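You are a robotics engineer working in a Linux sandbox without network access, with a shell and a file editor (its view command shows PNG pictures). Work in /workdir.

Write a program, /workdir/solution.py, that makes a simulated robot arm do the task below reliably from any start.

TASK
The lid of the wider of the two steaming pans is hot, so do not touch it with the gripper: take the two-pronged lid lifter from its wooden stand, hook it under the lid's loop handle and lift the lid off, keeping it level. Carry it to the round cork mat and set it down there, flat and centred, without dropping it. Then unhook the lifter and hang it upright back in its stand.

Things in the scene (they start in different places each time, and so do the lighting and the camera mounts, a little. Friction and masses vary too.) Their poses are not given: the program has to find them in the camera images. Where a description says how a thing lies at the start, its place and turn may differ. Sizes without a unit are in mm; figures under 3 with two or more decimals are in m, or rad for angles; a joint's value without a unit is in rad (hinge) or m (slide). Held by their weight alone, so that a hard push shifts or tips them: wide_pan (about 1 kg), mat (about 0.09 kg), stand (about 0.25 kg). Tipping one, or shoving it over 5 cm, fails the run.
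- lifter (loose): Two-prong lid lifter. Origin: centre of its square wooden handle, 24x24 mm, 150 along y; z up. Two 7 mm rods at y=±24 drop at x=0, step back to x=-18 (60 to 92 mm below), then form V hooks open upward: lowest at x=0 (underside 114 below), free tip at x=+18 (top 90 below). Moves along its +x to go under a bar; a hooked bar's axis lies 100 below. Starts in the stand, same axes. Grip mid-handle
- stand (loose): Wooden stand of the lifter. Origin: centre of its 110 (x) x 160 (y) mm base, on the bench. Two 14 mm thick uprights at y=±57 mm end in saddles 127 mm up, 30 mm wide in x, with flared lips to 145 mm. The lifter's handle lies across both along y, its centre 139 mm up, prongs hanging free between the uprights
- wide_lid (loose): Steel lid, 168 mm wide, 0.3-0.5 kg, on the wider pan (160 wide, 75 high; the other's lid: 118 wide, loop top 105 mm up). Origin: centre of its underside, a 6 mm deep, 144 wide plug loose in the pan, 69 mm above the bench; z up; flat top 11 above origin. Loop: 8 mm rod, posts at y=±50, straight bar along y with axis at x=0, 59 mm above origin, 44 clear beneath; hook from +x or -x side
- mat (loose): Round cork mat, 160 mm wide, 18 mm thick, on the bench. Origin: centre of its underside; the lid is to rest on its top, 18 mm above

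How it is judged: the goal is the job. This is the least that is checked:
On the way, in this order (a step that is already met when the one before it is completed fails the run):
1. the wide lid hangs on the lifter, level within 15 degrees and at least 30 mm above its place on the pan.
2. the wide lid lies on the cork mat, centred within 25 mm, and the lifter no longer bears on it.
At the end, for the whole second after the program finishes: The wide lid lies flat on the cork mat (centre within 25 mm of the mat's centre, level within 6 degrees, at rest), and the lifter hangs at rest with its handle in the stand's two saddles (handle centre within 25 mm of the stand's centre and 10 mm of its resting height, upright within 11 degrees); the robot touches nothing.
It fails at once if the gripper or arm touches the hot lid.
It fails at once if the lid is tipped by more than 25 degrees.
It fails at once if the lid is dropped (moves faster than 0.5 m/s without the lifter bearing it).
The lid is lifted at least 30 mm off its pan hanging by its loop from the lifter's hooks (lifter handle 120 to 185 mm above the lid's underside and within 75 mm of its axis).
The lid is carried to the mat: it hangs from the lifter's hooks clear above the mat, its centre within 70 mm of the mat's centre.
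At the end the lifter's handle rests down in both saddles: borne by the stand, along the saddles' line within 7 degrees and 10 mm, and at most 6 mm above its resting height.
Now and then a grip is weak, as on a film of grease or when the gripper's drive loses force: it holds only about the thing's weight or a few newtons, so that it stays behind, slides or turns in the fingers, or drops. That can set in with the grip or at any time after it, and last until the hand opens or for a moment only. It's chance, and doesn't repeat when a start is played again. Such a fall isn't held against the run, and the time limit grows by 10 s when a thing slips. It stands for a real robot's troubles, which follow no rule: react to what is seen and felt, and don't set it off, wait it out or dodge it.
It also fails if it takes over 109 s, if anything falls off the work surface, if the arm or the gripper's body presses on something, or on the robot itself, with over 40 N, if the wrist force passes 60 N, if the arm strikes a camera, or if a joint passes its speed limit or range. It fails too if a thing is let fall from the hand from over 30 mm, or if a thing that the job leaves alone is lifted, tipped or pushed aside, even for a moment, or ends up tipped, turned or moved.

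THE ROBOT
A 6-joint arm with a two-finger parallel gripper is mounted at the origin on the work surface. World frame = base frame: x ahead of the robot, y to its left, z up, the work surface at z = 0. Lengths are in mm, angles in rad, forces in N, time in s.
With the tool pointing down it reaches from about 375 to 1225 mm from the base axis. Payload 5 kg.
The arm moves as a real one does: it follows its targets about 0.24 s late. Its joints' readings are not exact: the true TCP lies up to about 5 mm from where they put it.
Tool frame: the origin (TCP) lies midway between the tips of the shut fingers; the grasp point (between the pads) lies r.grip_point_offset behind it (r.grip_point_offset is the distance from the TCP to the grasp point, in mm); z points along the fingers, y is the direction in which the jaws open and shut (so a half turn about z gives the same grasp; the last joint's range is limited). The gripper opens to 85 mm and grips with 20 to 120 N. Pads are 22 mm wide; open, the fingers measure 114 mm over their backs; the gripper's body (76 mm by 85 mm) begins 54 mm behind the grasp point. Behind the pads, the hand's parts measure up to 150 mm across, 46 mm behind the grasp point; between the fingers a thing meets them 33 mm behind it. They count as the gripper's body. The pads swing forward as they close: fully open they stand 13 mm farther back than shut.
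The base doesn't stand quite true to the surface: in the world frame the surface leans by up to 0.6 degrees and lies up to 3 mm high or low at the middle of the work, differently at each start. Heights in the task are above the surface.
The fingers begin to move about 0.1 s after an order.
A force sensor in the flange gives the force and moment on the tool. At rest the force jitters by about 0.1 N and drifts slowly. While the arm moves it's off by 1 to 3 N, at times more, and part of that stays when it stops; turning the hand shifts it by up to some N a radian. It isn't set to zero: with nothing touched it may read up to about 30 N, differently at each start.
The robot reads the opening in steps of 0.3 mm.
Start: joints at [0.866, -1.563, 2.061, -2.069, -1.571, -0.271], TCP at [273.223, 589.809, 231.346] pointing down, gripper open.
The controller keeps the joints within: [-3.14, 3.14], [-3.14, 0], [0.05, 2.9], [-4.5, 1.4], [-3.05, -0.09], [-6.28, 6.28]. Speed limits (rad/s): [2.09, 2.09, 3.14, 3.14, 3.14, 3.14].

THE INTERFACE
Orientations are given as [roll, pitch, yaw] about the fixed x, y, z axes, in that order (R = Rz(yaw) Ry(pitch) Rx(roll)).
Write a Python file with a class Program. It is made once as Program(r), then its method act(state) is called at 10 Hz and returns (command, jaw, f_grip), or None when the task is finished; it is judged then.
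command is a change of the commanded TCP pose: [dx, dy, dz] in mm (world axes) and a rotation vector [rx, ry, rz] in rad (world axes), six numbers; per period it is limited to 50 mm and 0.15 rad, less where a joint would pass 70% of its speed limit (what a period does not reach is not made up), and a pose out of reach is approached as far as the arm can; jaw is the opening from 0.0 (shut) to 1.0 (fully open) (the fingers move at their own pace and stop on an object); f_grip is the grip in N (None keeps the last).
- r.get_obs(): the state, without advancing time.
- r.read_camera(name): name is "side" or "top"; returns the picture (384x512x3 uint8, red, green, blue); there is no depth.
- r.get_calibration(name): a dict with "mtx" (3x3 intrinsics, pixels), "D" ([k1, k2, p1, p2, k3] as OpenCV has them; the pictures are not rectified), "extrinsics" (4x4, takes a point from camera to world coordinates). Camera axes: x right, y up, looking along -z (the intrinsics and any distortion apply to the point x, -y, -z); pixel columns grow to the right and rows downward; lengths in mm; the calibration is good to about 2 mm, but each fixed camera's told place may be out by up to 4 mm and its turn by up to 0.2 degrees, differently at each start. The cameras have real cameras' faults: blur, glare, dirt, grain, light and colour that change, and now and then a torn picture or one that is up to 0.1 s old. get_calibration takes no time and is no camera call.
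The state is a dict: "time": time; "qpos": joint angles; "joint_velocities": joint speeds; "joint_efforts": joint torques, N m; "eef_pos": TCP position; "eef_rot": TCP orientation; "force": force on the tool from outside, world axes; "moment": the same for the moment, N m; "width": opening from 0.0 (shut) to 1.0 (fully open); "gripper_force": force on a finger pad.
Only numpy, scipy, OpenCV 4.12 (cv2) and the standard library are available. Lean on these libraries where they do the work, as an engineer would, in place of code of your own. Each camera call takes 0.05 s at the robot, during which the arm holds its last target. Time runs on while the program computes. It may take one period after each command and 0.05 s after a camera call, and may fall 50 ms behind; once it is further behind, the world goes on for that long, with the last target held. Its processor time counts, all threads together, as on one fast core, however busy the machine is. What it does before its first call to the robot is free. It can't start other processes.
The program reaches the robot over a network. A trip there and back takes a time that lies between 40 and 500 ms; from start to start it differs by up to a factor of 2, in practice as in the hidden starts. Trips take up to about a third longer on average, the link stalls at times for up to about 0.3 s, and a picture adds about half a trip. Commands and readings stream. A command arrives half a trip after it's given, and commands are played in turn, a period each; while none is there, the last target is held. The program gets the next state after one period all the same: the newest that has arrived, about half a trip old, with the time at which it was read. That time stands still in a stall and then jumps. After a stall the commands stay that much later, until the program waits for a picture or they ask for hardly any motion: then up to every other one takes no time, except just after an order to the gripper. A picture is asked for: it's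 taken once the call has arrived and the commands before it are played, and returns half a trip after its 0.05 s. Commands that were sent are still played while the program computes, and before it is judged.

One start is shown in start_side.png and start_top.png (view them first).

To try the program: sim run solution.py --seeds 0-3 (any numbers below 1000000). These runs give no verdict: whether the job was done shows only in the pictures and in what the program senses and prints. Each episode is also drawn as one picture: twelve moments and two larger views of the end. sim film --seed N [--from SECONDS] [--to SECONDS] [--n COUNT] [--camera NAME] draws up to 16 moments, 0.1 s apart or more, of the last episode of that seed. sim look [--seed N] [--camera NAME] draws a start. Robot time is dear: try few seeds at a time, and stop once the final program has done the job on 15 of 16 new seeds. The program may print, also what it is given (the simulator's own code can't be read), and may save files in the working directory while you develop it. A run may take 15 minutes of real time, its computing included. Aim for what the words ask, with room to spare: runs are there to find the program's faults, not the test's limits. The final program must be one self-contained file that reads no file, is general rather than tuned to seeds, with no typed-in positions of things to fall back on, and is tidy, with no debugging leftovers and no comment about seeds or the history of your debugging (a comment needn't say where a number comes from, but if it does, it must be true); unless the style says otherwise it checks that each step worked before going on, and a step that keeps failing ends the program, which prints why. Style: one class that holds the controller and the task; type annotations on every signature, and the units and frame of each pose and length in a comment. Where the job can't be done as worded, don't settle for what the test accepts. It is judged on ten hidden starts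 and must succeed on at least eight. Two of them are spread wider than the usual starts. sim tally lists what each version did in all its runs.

View /workdir/start_side.png

View /workdir/start_top.png

```bash
cd /workdir; ls -la; sim --help; sim run --help; sim look --help; sim film --help; nproc; python3 -V
```

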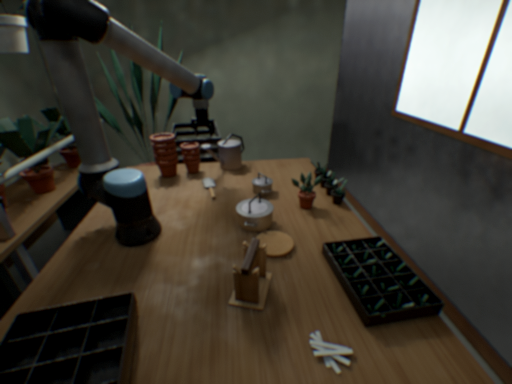

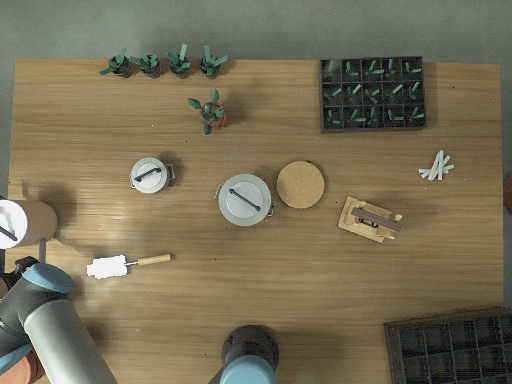

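```text
total 564
drwxr-xr-x  3 agent agent   4096 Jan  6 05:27 .
drwxr-xr-x 23 root  root    4096 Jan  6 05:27 ..
drwxr-xr-x  2 agent agent   4096 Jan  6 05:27 pics
-rw-r--r--  1 agent agent 226508 Jan  1  1970 start_side.png
-rw-r--r--  1 agent agent 333468 Jan  1  1970 start_top.png
usage: sim [-h] {run,look,film,tally} ...

positional arguments:
  {run,look,film,tally}

options:
  -h, --help            show this help message and exit
usage: sim run [-h] [--seeds SEEDS] [--film] program

positional arguments:
  program

options:
  -h, --help     show this help message and exit
  --seeds SEEDS
  --film
usage: sim look [-h] [--seed SEED] [--camera CAMERA]

options:
  -h, --help       show this help message and exit
  --seed SEED
  --camera CAMERA
usage: sim film [-h] [--seed SEED] [--from START] [--to STOP] [--n N]
                [--camera CAMERA]

options:
  -h, --help       show this help message and exit
  --seed SEED
  --from START
  --to STOP
  --n N
  --camera CAMERA
4
Python 3.13.15
```

```bash
cd /workdir; mkdir -p dev; cat > dev/grab.py <<'E'
import numpy as np, cv2, pickle, time, os
class Program:
    def __init__(s,r):
        s.r=r; s.n=0
    def act(s,st):
        r=s.r
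        print(st, r.grip_point_offset, [a for a in dir(r) if not a.startswith('_')])
        d={'st':st}
        for c in('top','side'):
            d[c+'_cal']=r.get_calibration(c); print(c,d[c+'_cal'])
            d[c]=[]
            for i in range(4):
                d[c].append(r.read_camera(c)); print(r.get_obs()['time'])
        k=0
        while os.path.exists(f'/workdir/dev/g{k}.pkl'):k+=1
        pickle.dump(d,open(f'/workdir/dev/g{k}.pkl','wb'))
        return None
E
sim run dev/grab.py --seeds 0; sim look --seed 1; ls pics dev; sim tally
```

```text
seed 0: ran (3.78 s)
  peaks (forces smoothed over 0.04 s; joint_speed as a share of its limit): {'wrist_N': 0.04, 'joint_speed': 0.0}
  printed:
    {'time': 0.0, 'qpos': array([ 0.86599368, -1.56330337,  2.06121223, -2.06879757, -1.57079951,
           -0.27101675]), 'joint_velocities': array([ 4.20128294e-04, -1.74465155e-04, -6.36186667e-04, -5.50874312e-04,
           -2.46777366e-04, -2.88889032e-05]), 'joint_efforts': array([-2.00621973e-02, -4.21082666e+01, -4.15369838e+01, -4.12559793e+00,
           -5.54168159e-03,  4.43386730e-03]), 'eef_pos': array([273.2216078 , 589.80162114, 231.34036157]), 'eef_rot': array([ 3.14156485e+00, -8.81526076e-05,  1.13701043e+00]), 'force': array([  3.7862031 ,   6.49502512, -10.82927868]), 'moment': array([ 0.15202198, -0.20883812, -0.07149874]), 'gripper_force': 0.0, 'width': 1.0001405152224825} 18.700000000000003 ['PlanningError', 'get_calibration', 'get_obs', 'grip_point_offset', 'read_camera']
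    top {'mtx': array([[370.49066667,   0.        , 255.66533333],
           [  0.        , 370.33066667, 195.948     ],
           [  0.        ,   0.        ,   1.        ]]), 'D': array([-7.390e-03, -5.318e-02, -5.800e-04,  2.000e-05,  3.621e-02]), 'extrinsics': array([[-5.93510315e-03,  9.98072363e-01, -6.17764715e-02,
             4.48057390e+02],
           [-9.99977219e-01, -6.12234743e-03, -2.84214719e-03,
            -3.07126725e+01],
           [-3.21488559e-03,  6.17581957e-02,  9.98085963e-01,
             1.24548483e+03],
           [ 0.00000000e+00,  0.00000000e+00,  0.00000000e+00,
             1.00000000e+00]])}
    0.225
    0.5667
    0.85
    1.1833
    side {'mtx': array([[269.71428571,   0.        , 259.38571429],
           [  0.        , 269.71428571, 206.35714286],
           [  0.        ,   0.        ,   1.        ]]), 'D': array([-0.015,  0.   ,  0.   ,  0.   ,  0.   ]), 'extrinsics': array([[ 9.94691848e-01,  4.27761096e-02, -9.35859568e-02,
             4.15412446e+02],
           [-1.02532253e-01,  4.88712823e-01, -8.66398819e-01,
            -1.01369903e+03],
           [ 8.67548636e-03,  8.71395422e-01,  4.90504593e-01,
             6.67385464e+02],
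           [ 0.00000000e+00,  0.00000000e+00,  0.00000000e+00,
             1.00000000e+00]])}
    1.4917
    1.7917
    2.0917
    2.4
1 run
picture: /workdir/pics/look_1.png
dev:
g0.pkl
grab.py

pics:
look_1.png
version 1, dev/grab.py: 1 runs, on seeds 0; peak wrist force 0 N, highest fall 0 mm, largest shift of a thing to be left alone 0 mm
The program as it stands hasn't run.
```

```bash
cd /workdir; for s in 2 3 4 5 6 7; do sim look --seed $s; done; sim look --seed 1 --camera top; ls pics; python3 -c "
import cv2,glob,pickle,numpy as np
for f in glob.glob('pics/*'): print(f,cv2.imread(f).shape)
d=pickle.load(open('dev/g0.pkl','rb'))
a=cv2.resize(d['top'][0][120:260,110:420,::-1],None,fx=5,fy=5,interpolation=cv2.INTER_CUBIC)
b=cv2.resize(d['side'][0][160:320,190:330,::-1],None,fx=6,fy=6,interpolation=cv2.INTER_CUBIC)
cv2.imwrite('dev/a.png',a);cv2.imwrite('dev/b.png',b)
"
```

View /workdir/dev/a.png

View /workdir/dev/b.png

View /workdir/pics/look_2.png

```text
picture: /workdir/pics/look_2.png
picture: /workdir/pics/look_3.png
picture: /workdir/pics/look_4.png
picture: /workdir/pics/look_5.png
picture: /workdir/pics/look_6.png
picture: /workdir/pics/look_7.png
picture: /workdir/pics/look_8.png
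look_1.png
look_2.png
look_3.png
look_4.png
look_5.png
look_6.png
look_7.png
look_8.png
pics/look_5.png (384, 512, 3)
pics/look_8.png (384, 512, 3)
pics/look_4.png (384, 512, 3)
pics/look_3.png (384, 512, 3)
pics/look_6.png (384, 512, 3)
pics/look_7.png (384, 512, 3)
pics/look_1.png (384, 512, 3)
pics/look_2.png (384, 512, 3)
```

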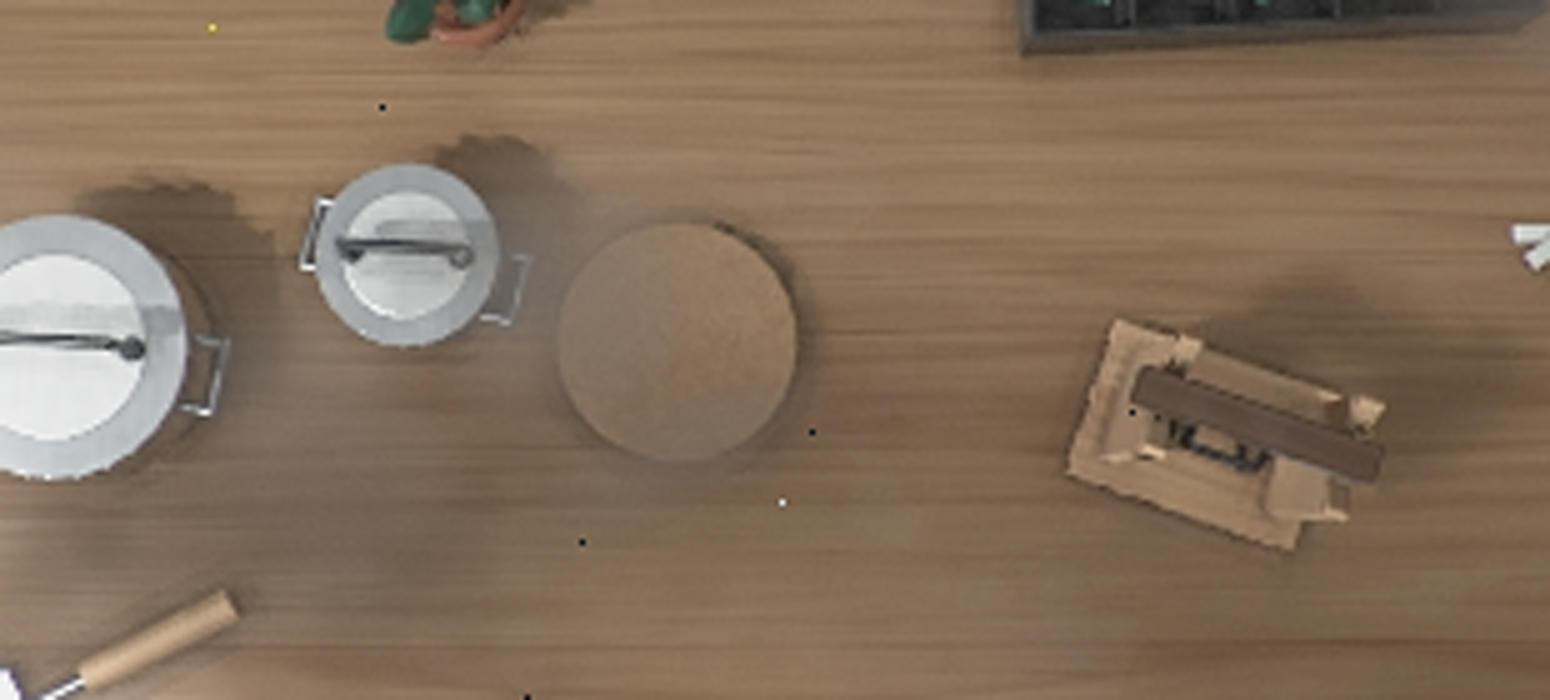

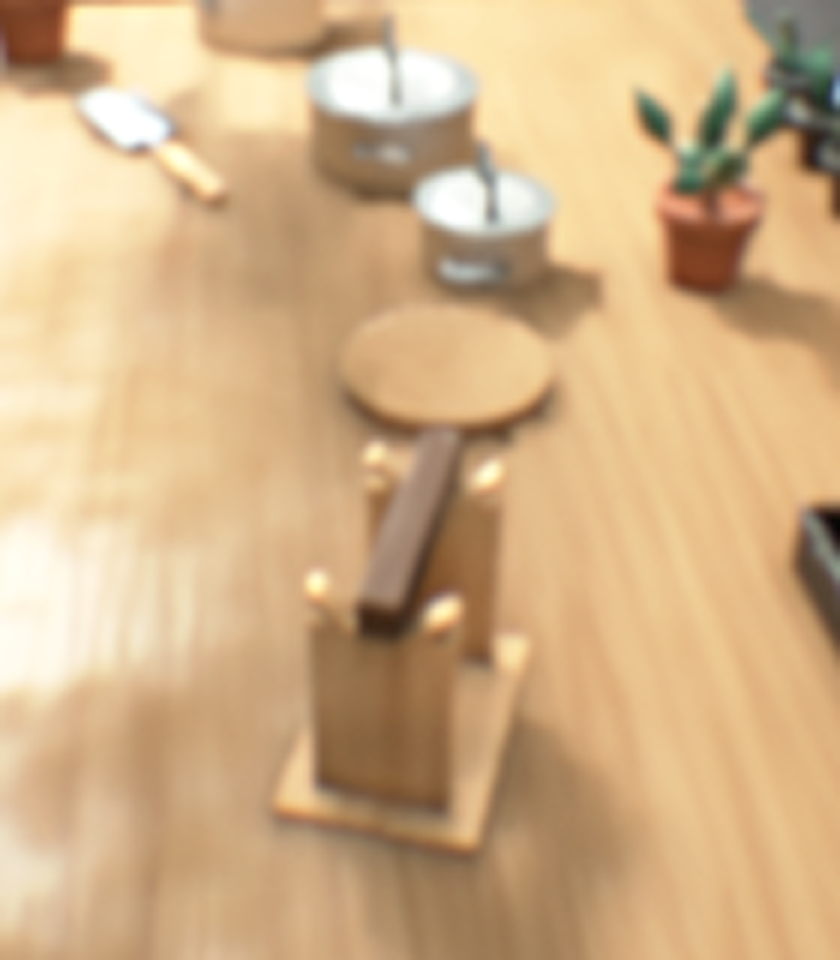

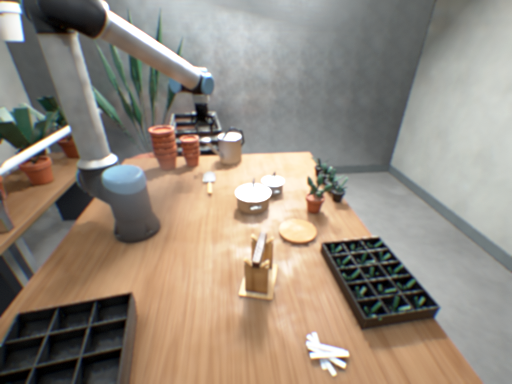

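```bash
cd /workdir; mkdir -p dev/looks; for s in $(seq 0 39); do for c in top side; do f=$(sim look --seed $s --camera $c | awk '{print $2}'); mv $f dev/looks/${c}_$s.png; done; done; python3 -c "
import cv2,numpy as np
for k in range(2):
  ims=[cv2.imread(f'dev/looks/top_{s}.png')[50:330] for s in range(k*20,k*20+20)]
  cv2.imwrite(f'dev/m{k}.png',np.vstack([np.hstack(ims[i*4:i*4+4]) for i in range(5)]))
"; sim tally
```

View /workdir/dev/m0.png

View /workdir/dev/m1.png

```text
version 1, dev/grab.py: 1 runs, on seeds 0; peak wrist force 0 N, highest fall 0 mm, largest shift of a thing to be left alone 0 mm
The program as it stands hasn't run.
```

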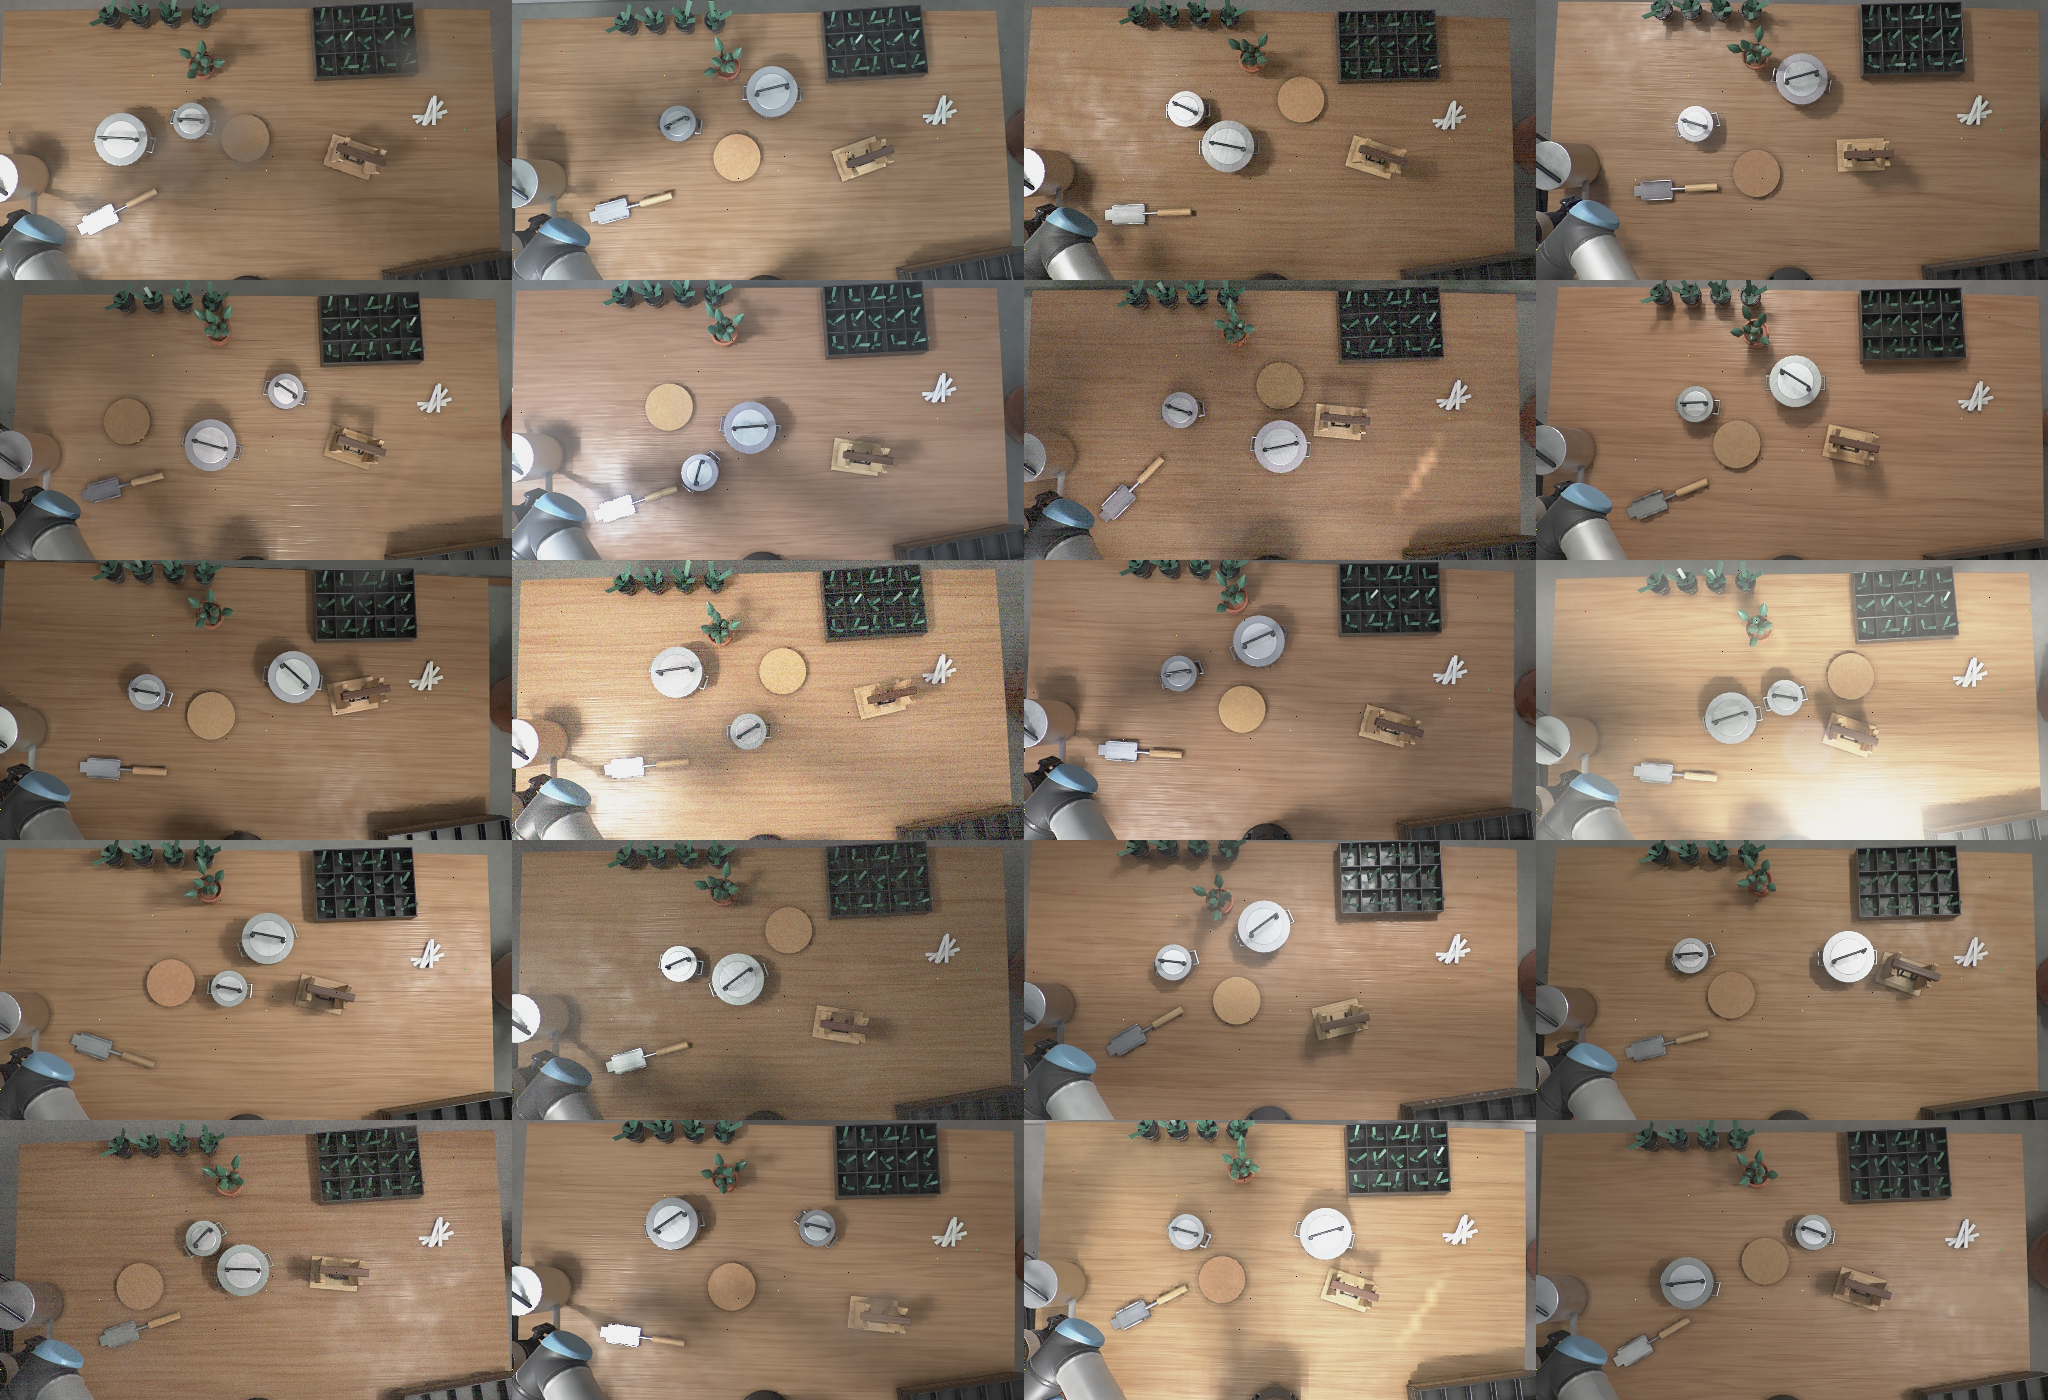

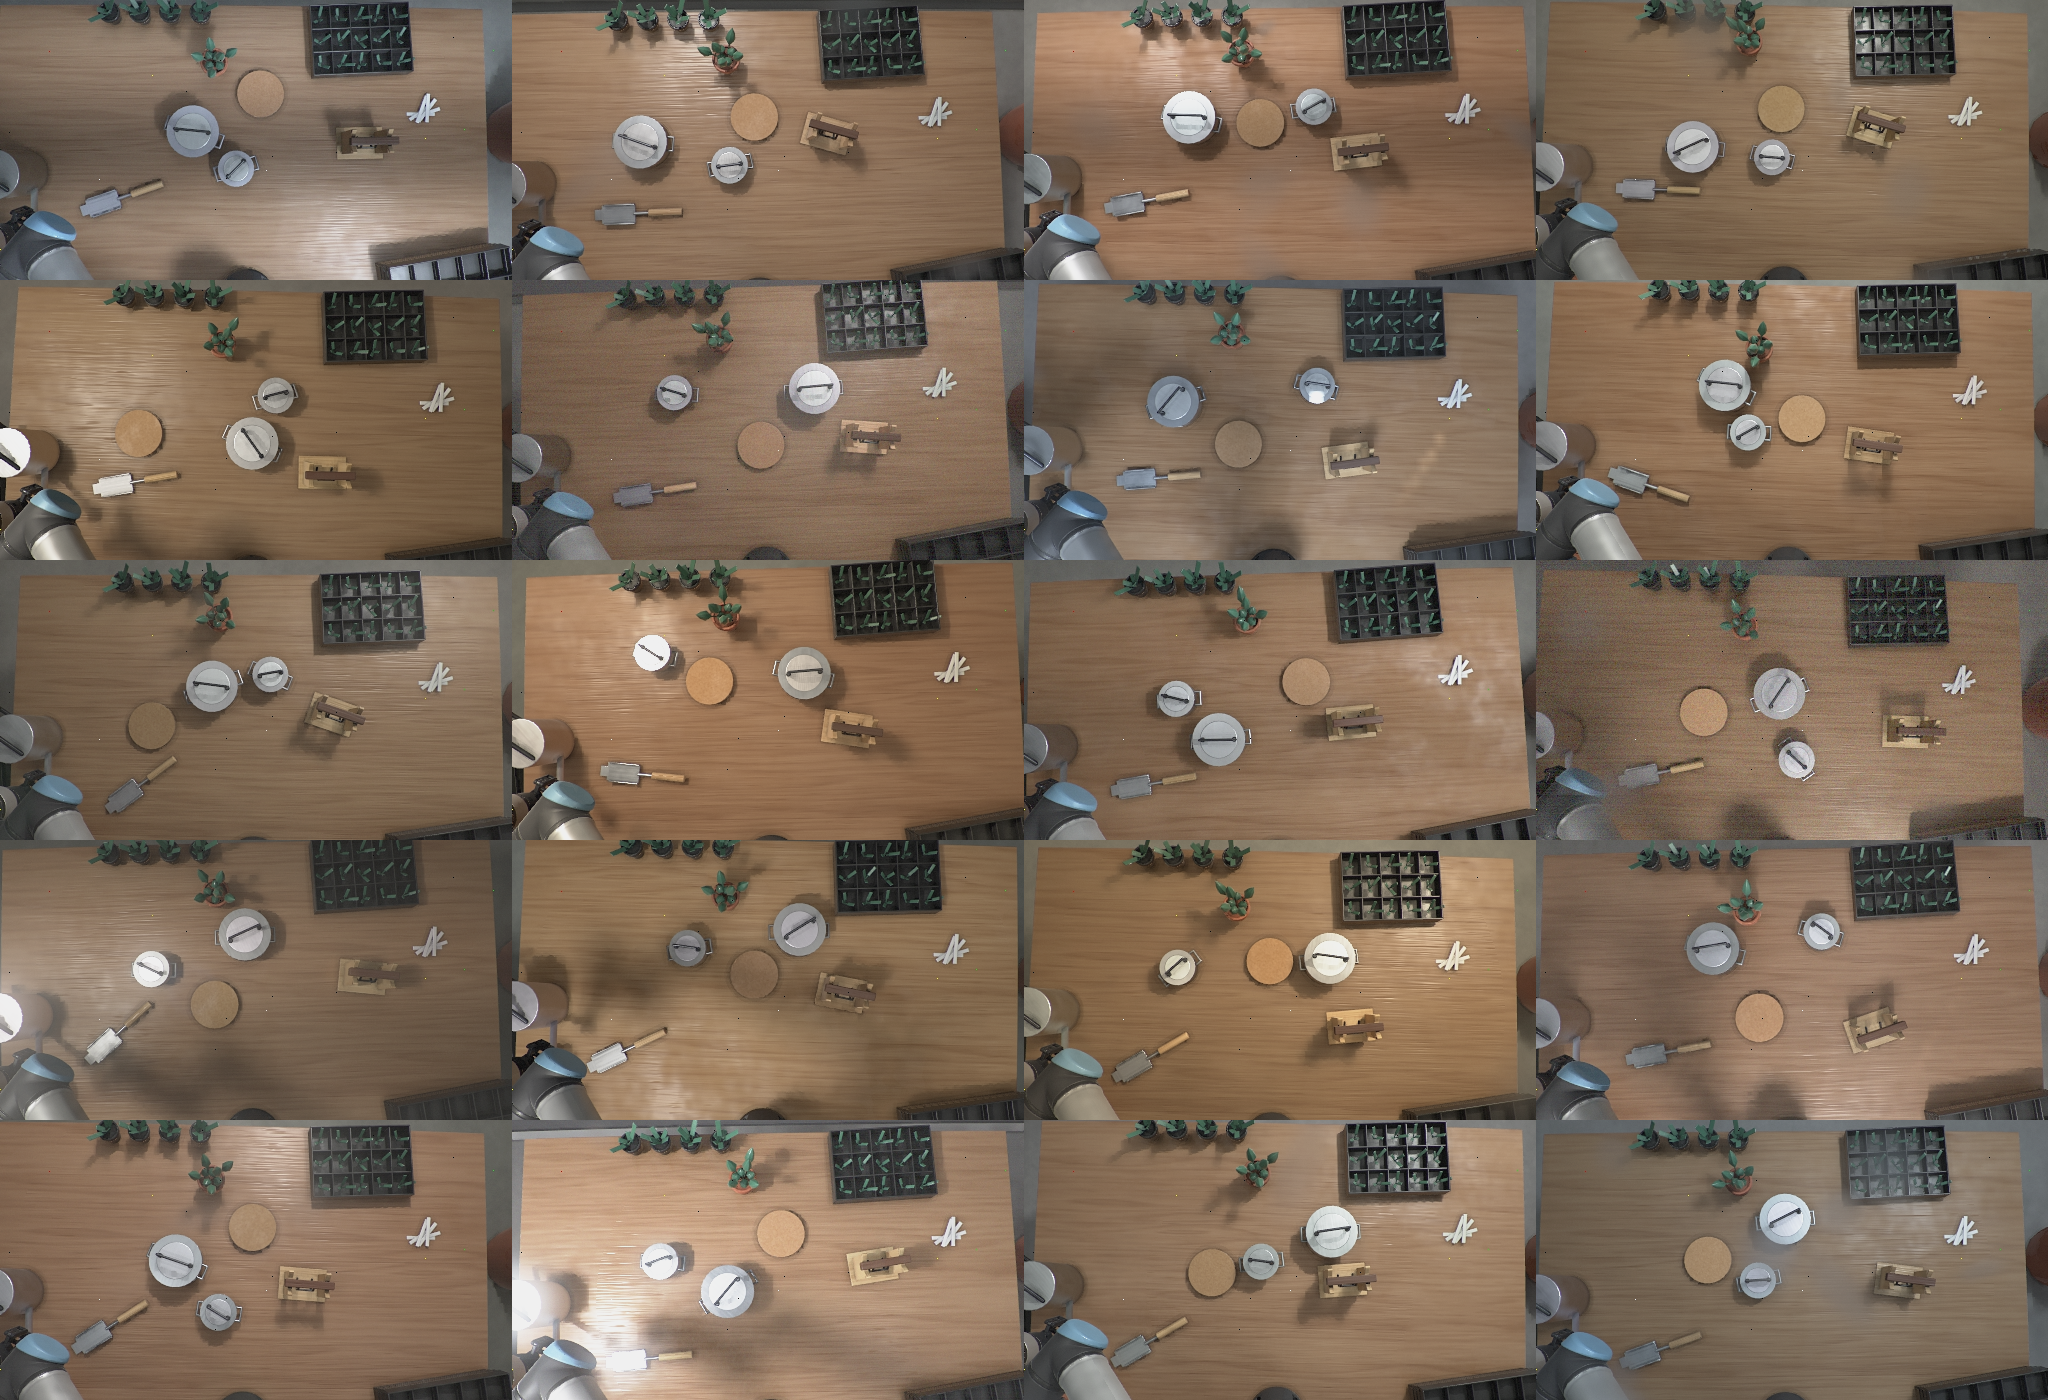

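```bash
cd /workdir; python3 -c "
import cv2,numpy as np
P=[(355,157),(863-512,159),(1377-1024,157),(1864-1536,155),(355,447-280),(862-512,456-280),(1342-1024,421-280),(1851-1536,445-280),(358,695-560),(884-512,699-560),(1391-1024,724-560),(1850-1536,733-560),(324,993-840),(842-512,1024-840),(1340-1024,1020-840),(1907-1536,972-840),(338,1273-1120),(879-512,1314-1120),(1349-1024,1290-1120),(1861-1536,1287-1120)]
ims=[cv2.resize(cv2.imread(f'dev/looks/top_{s}.png')[y+50-28:y+50+28,x-38:x+38],None,fx=6,fy=6,interpolation=cv2.INTER_CUBIC) for s,(x,y) in enumerate(P)]
cv2.imwrite('dev/a.png',np.vstack([np.hstack(ims[i*4:i*4+4]) for i in range(5)]))
ims=[cv2.resize(cv2.imread(f'dev/looks/side_{s}.png')[160:330,180:340],None,fx=2.5,fy=2.5,interpolation=cv2.INTER_CUBIC) for s in range(20)]
cv2.imwrite('dev/b.png',np.vstack([np.hstack(ims[i*5:i*5+5]) for i in range(4)]))
"
```

View /workdir/dev/a.png

View /workdir/dev/b.png

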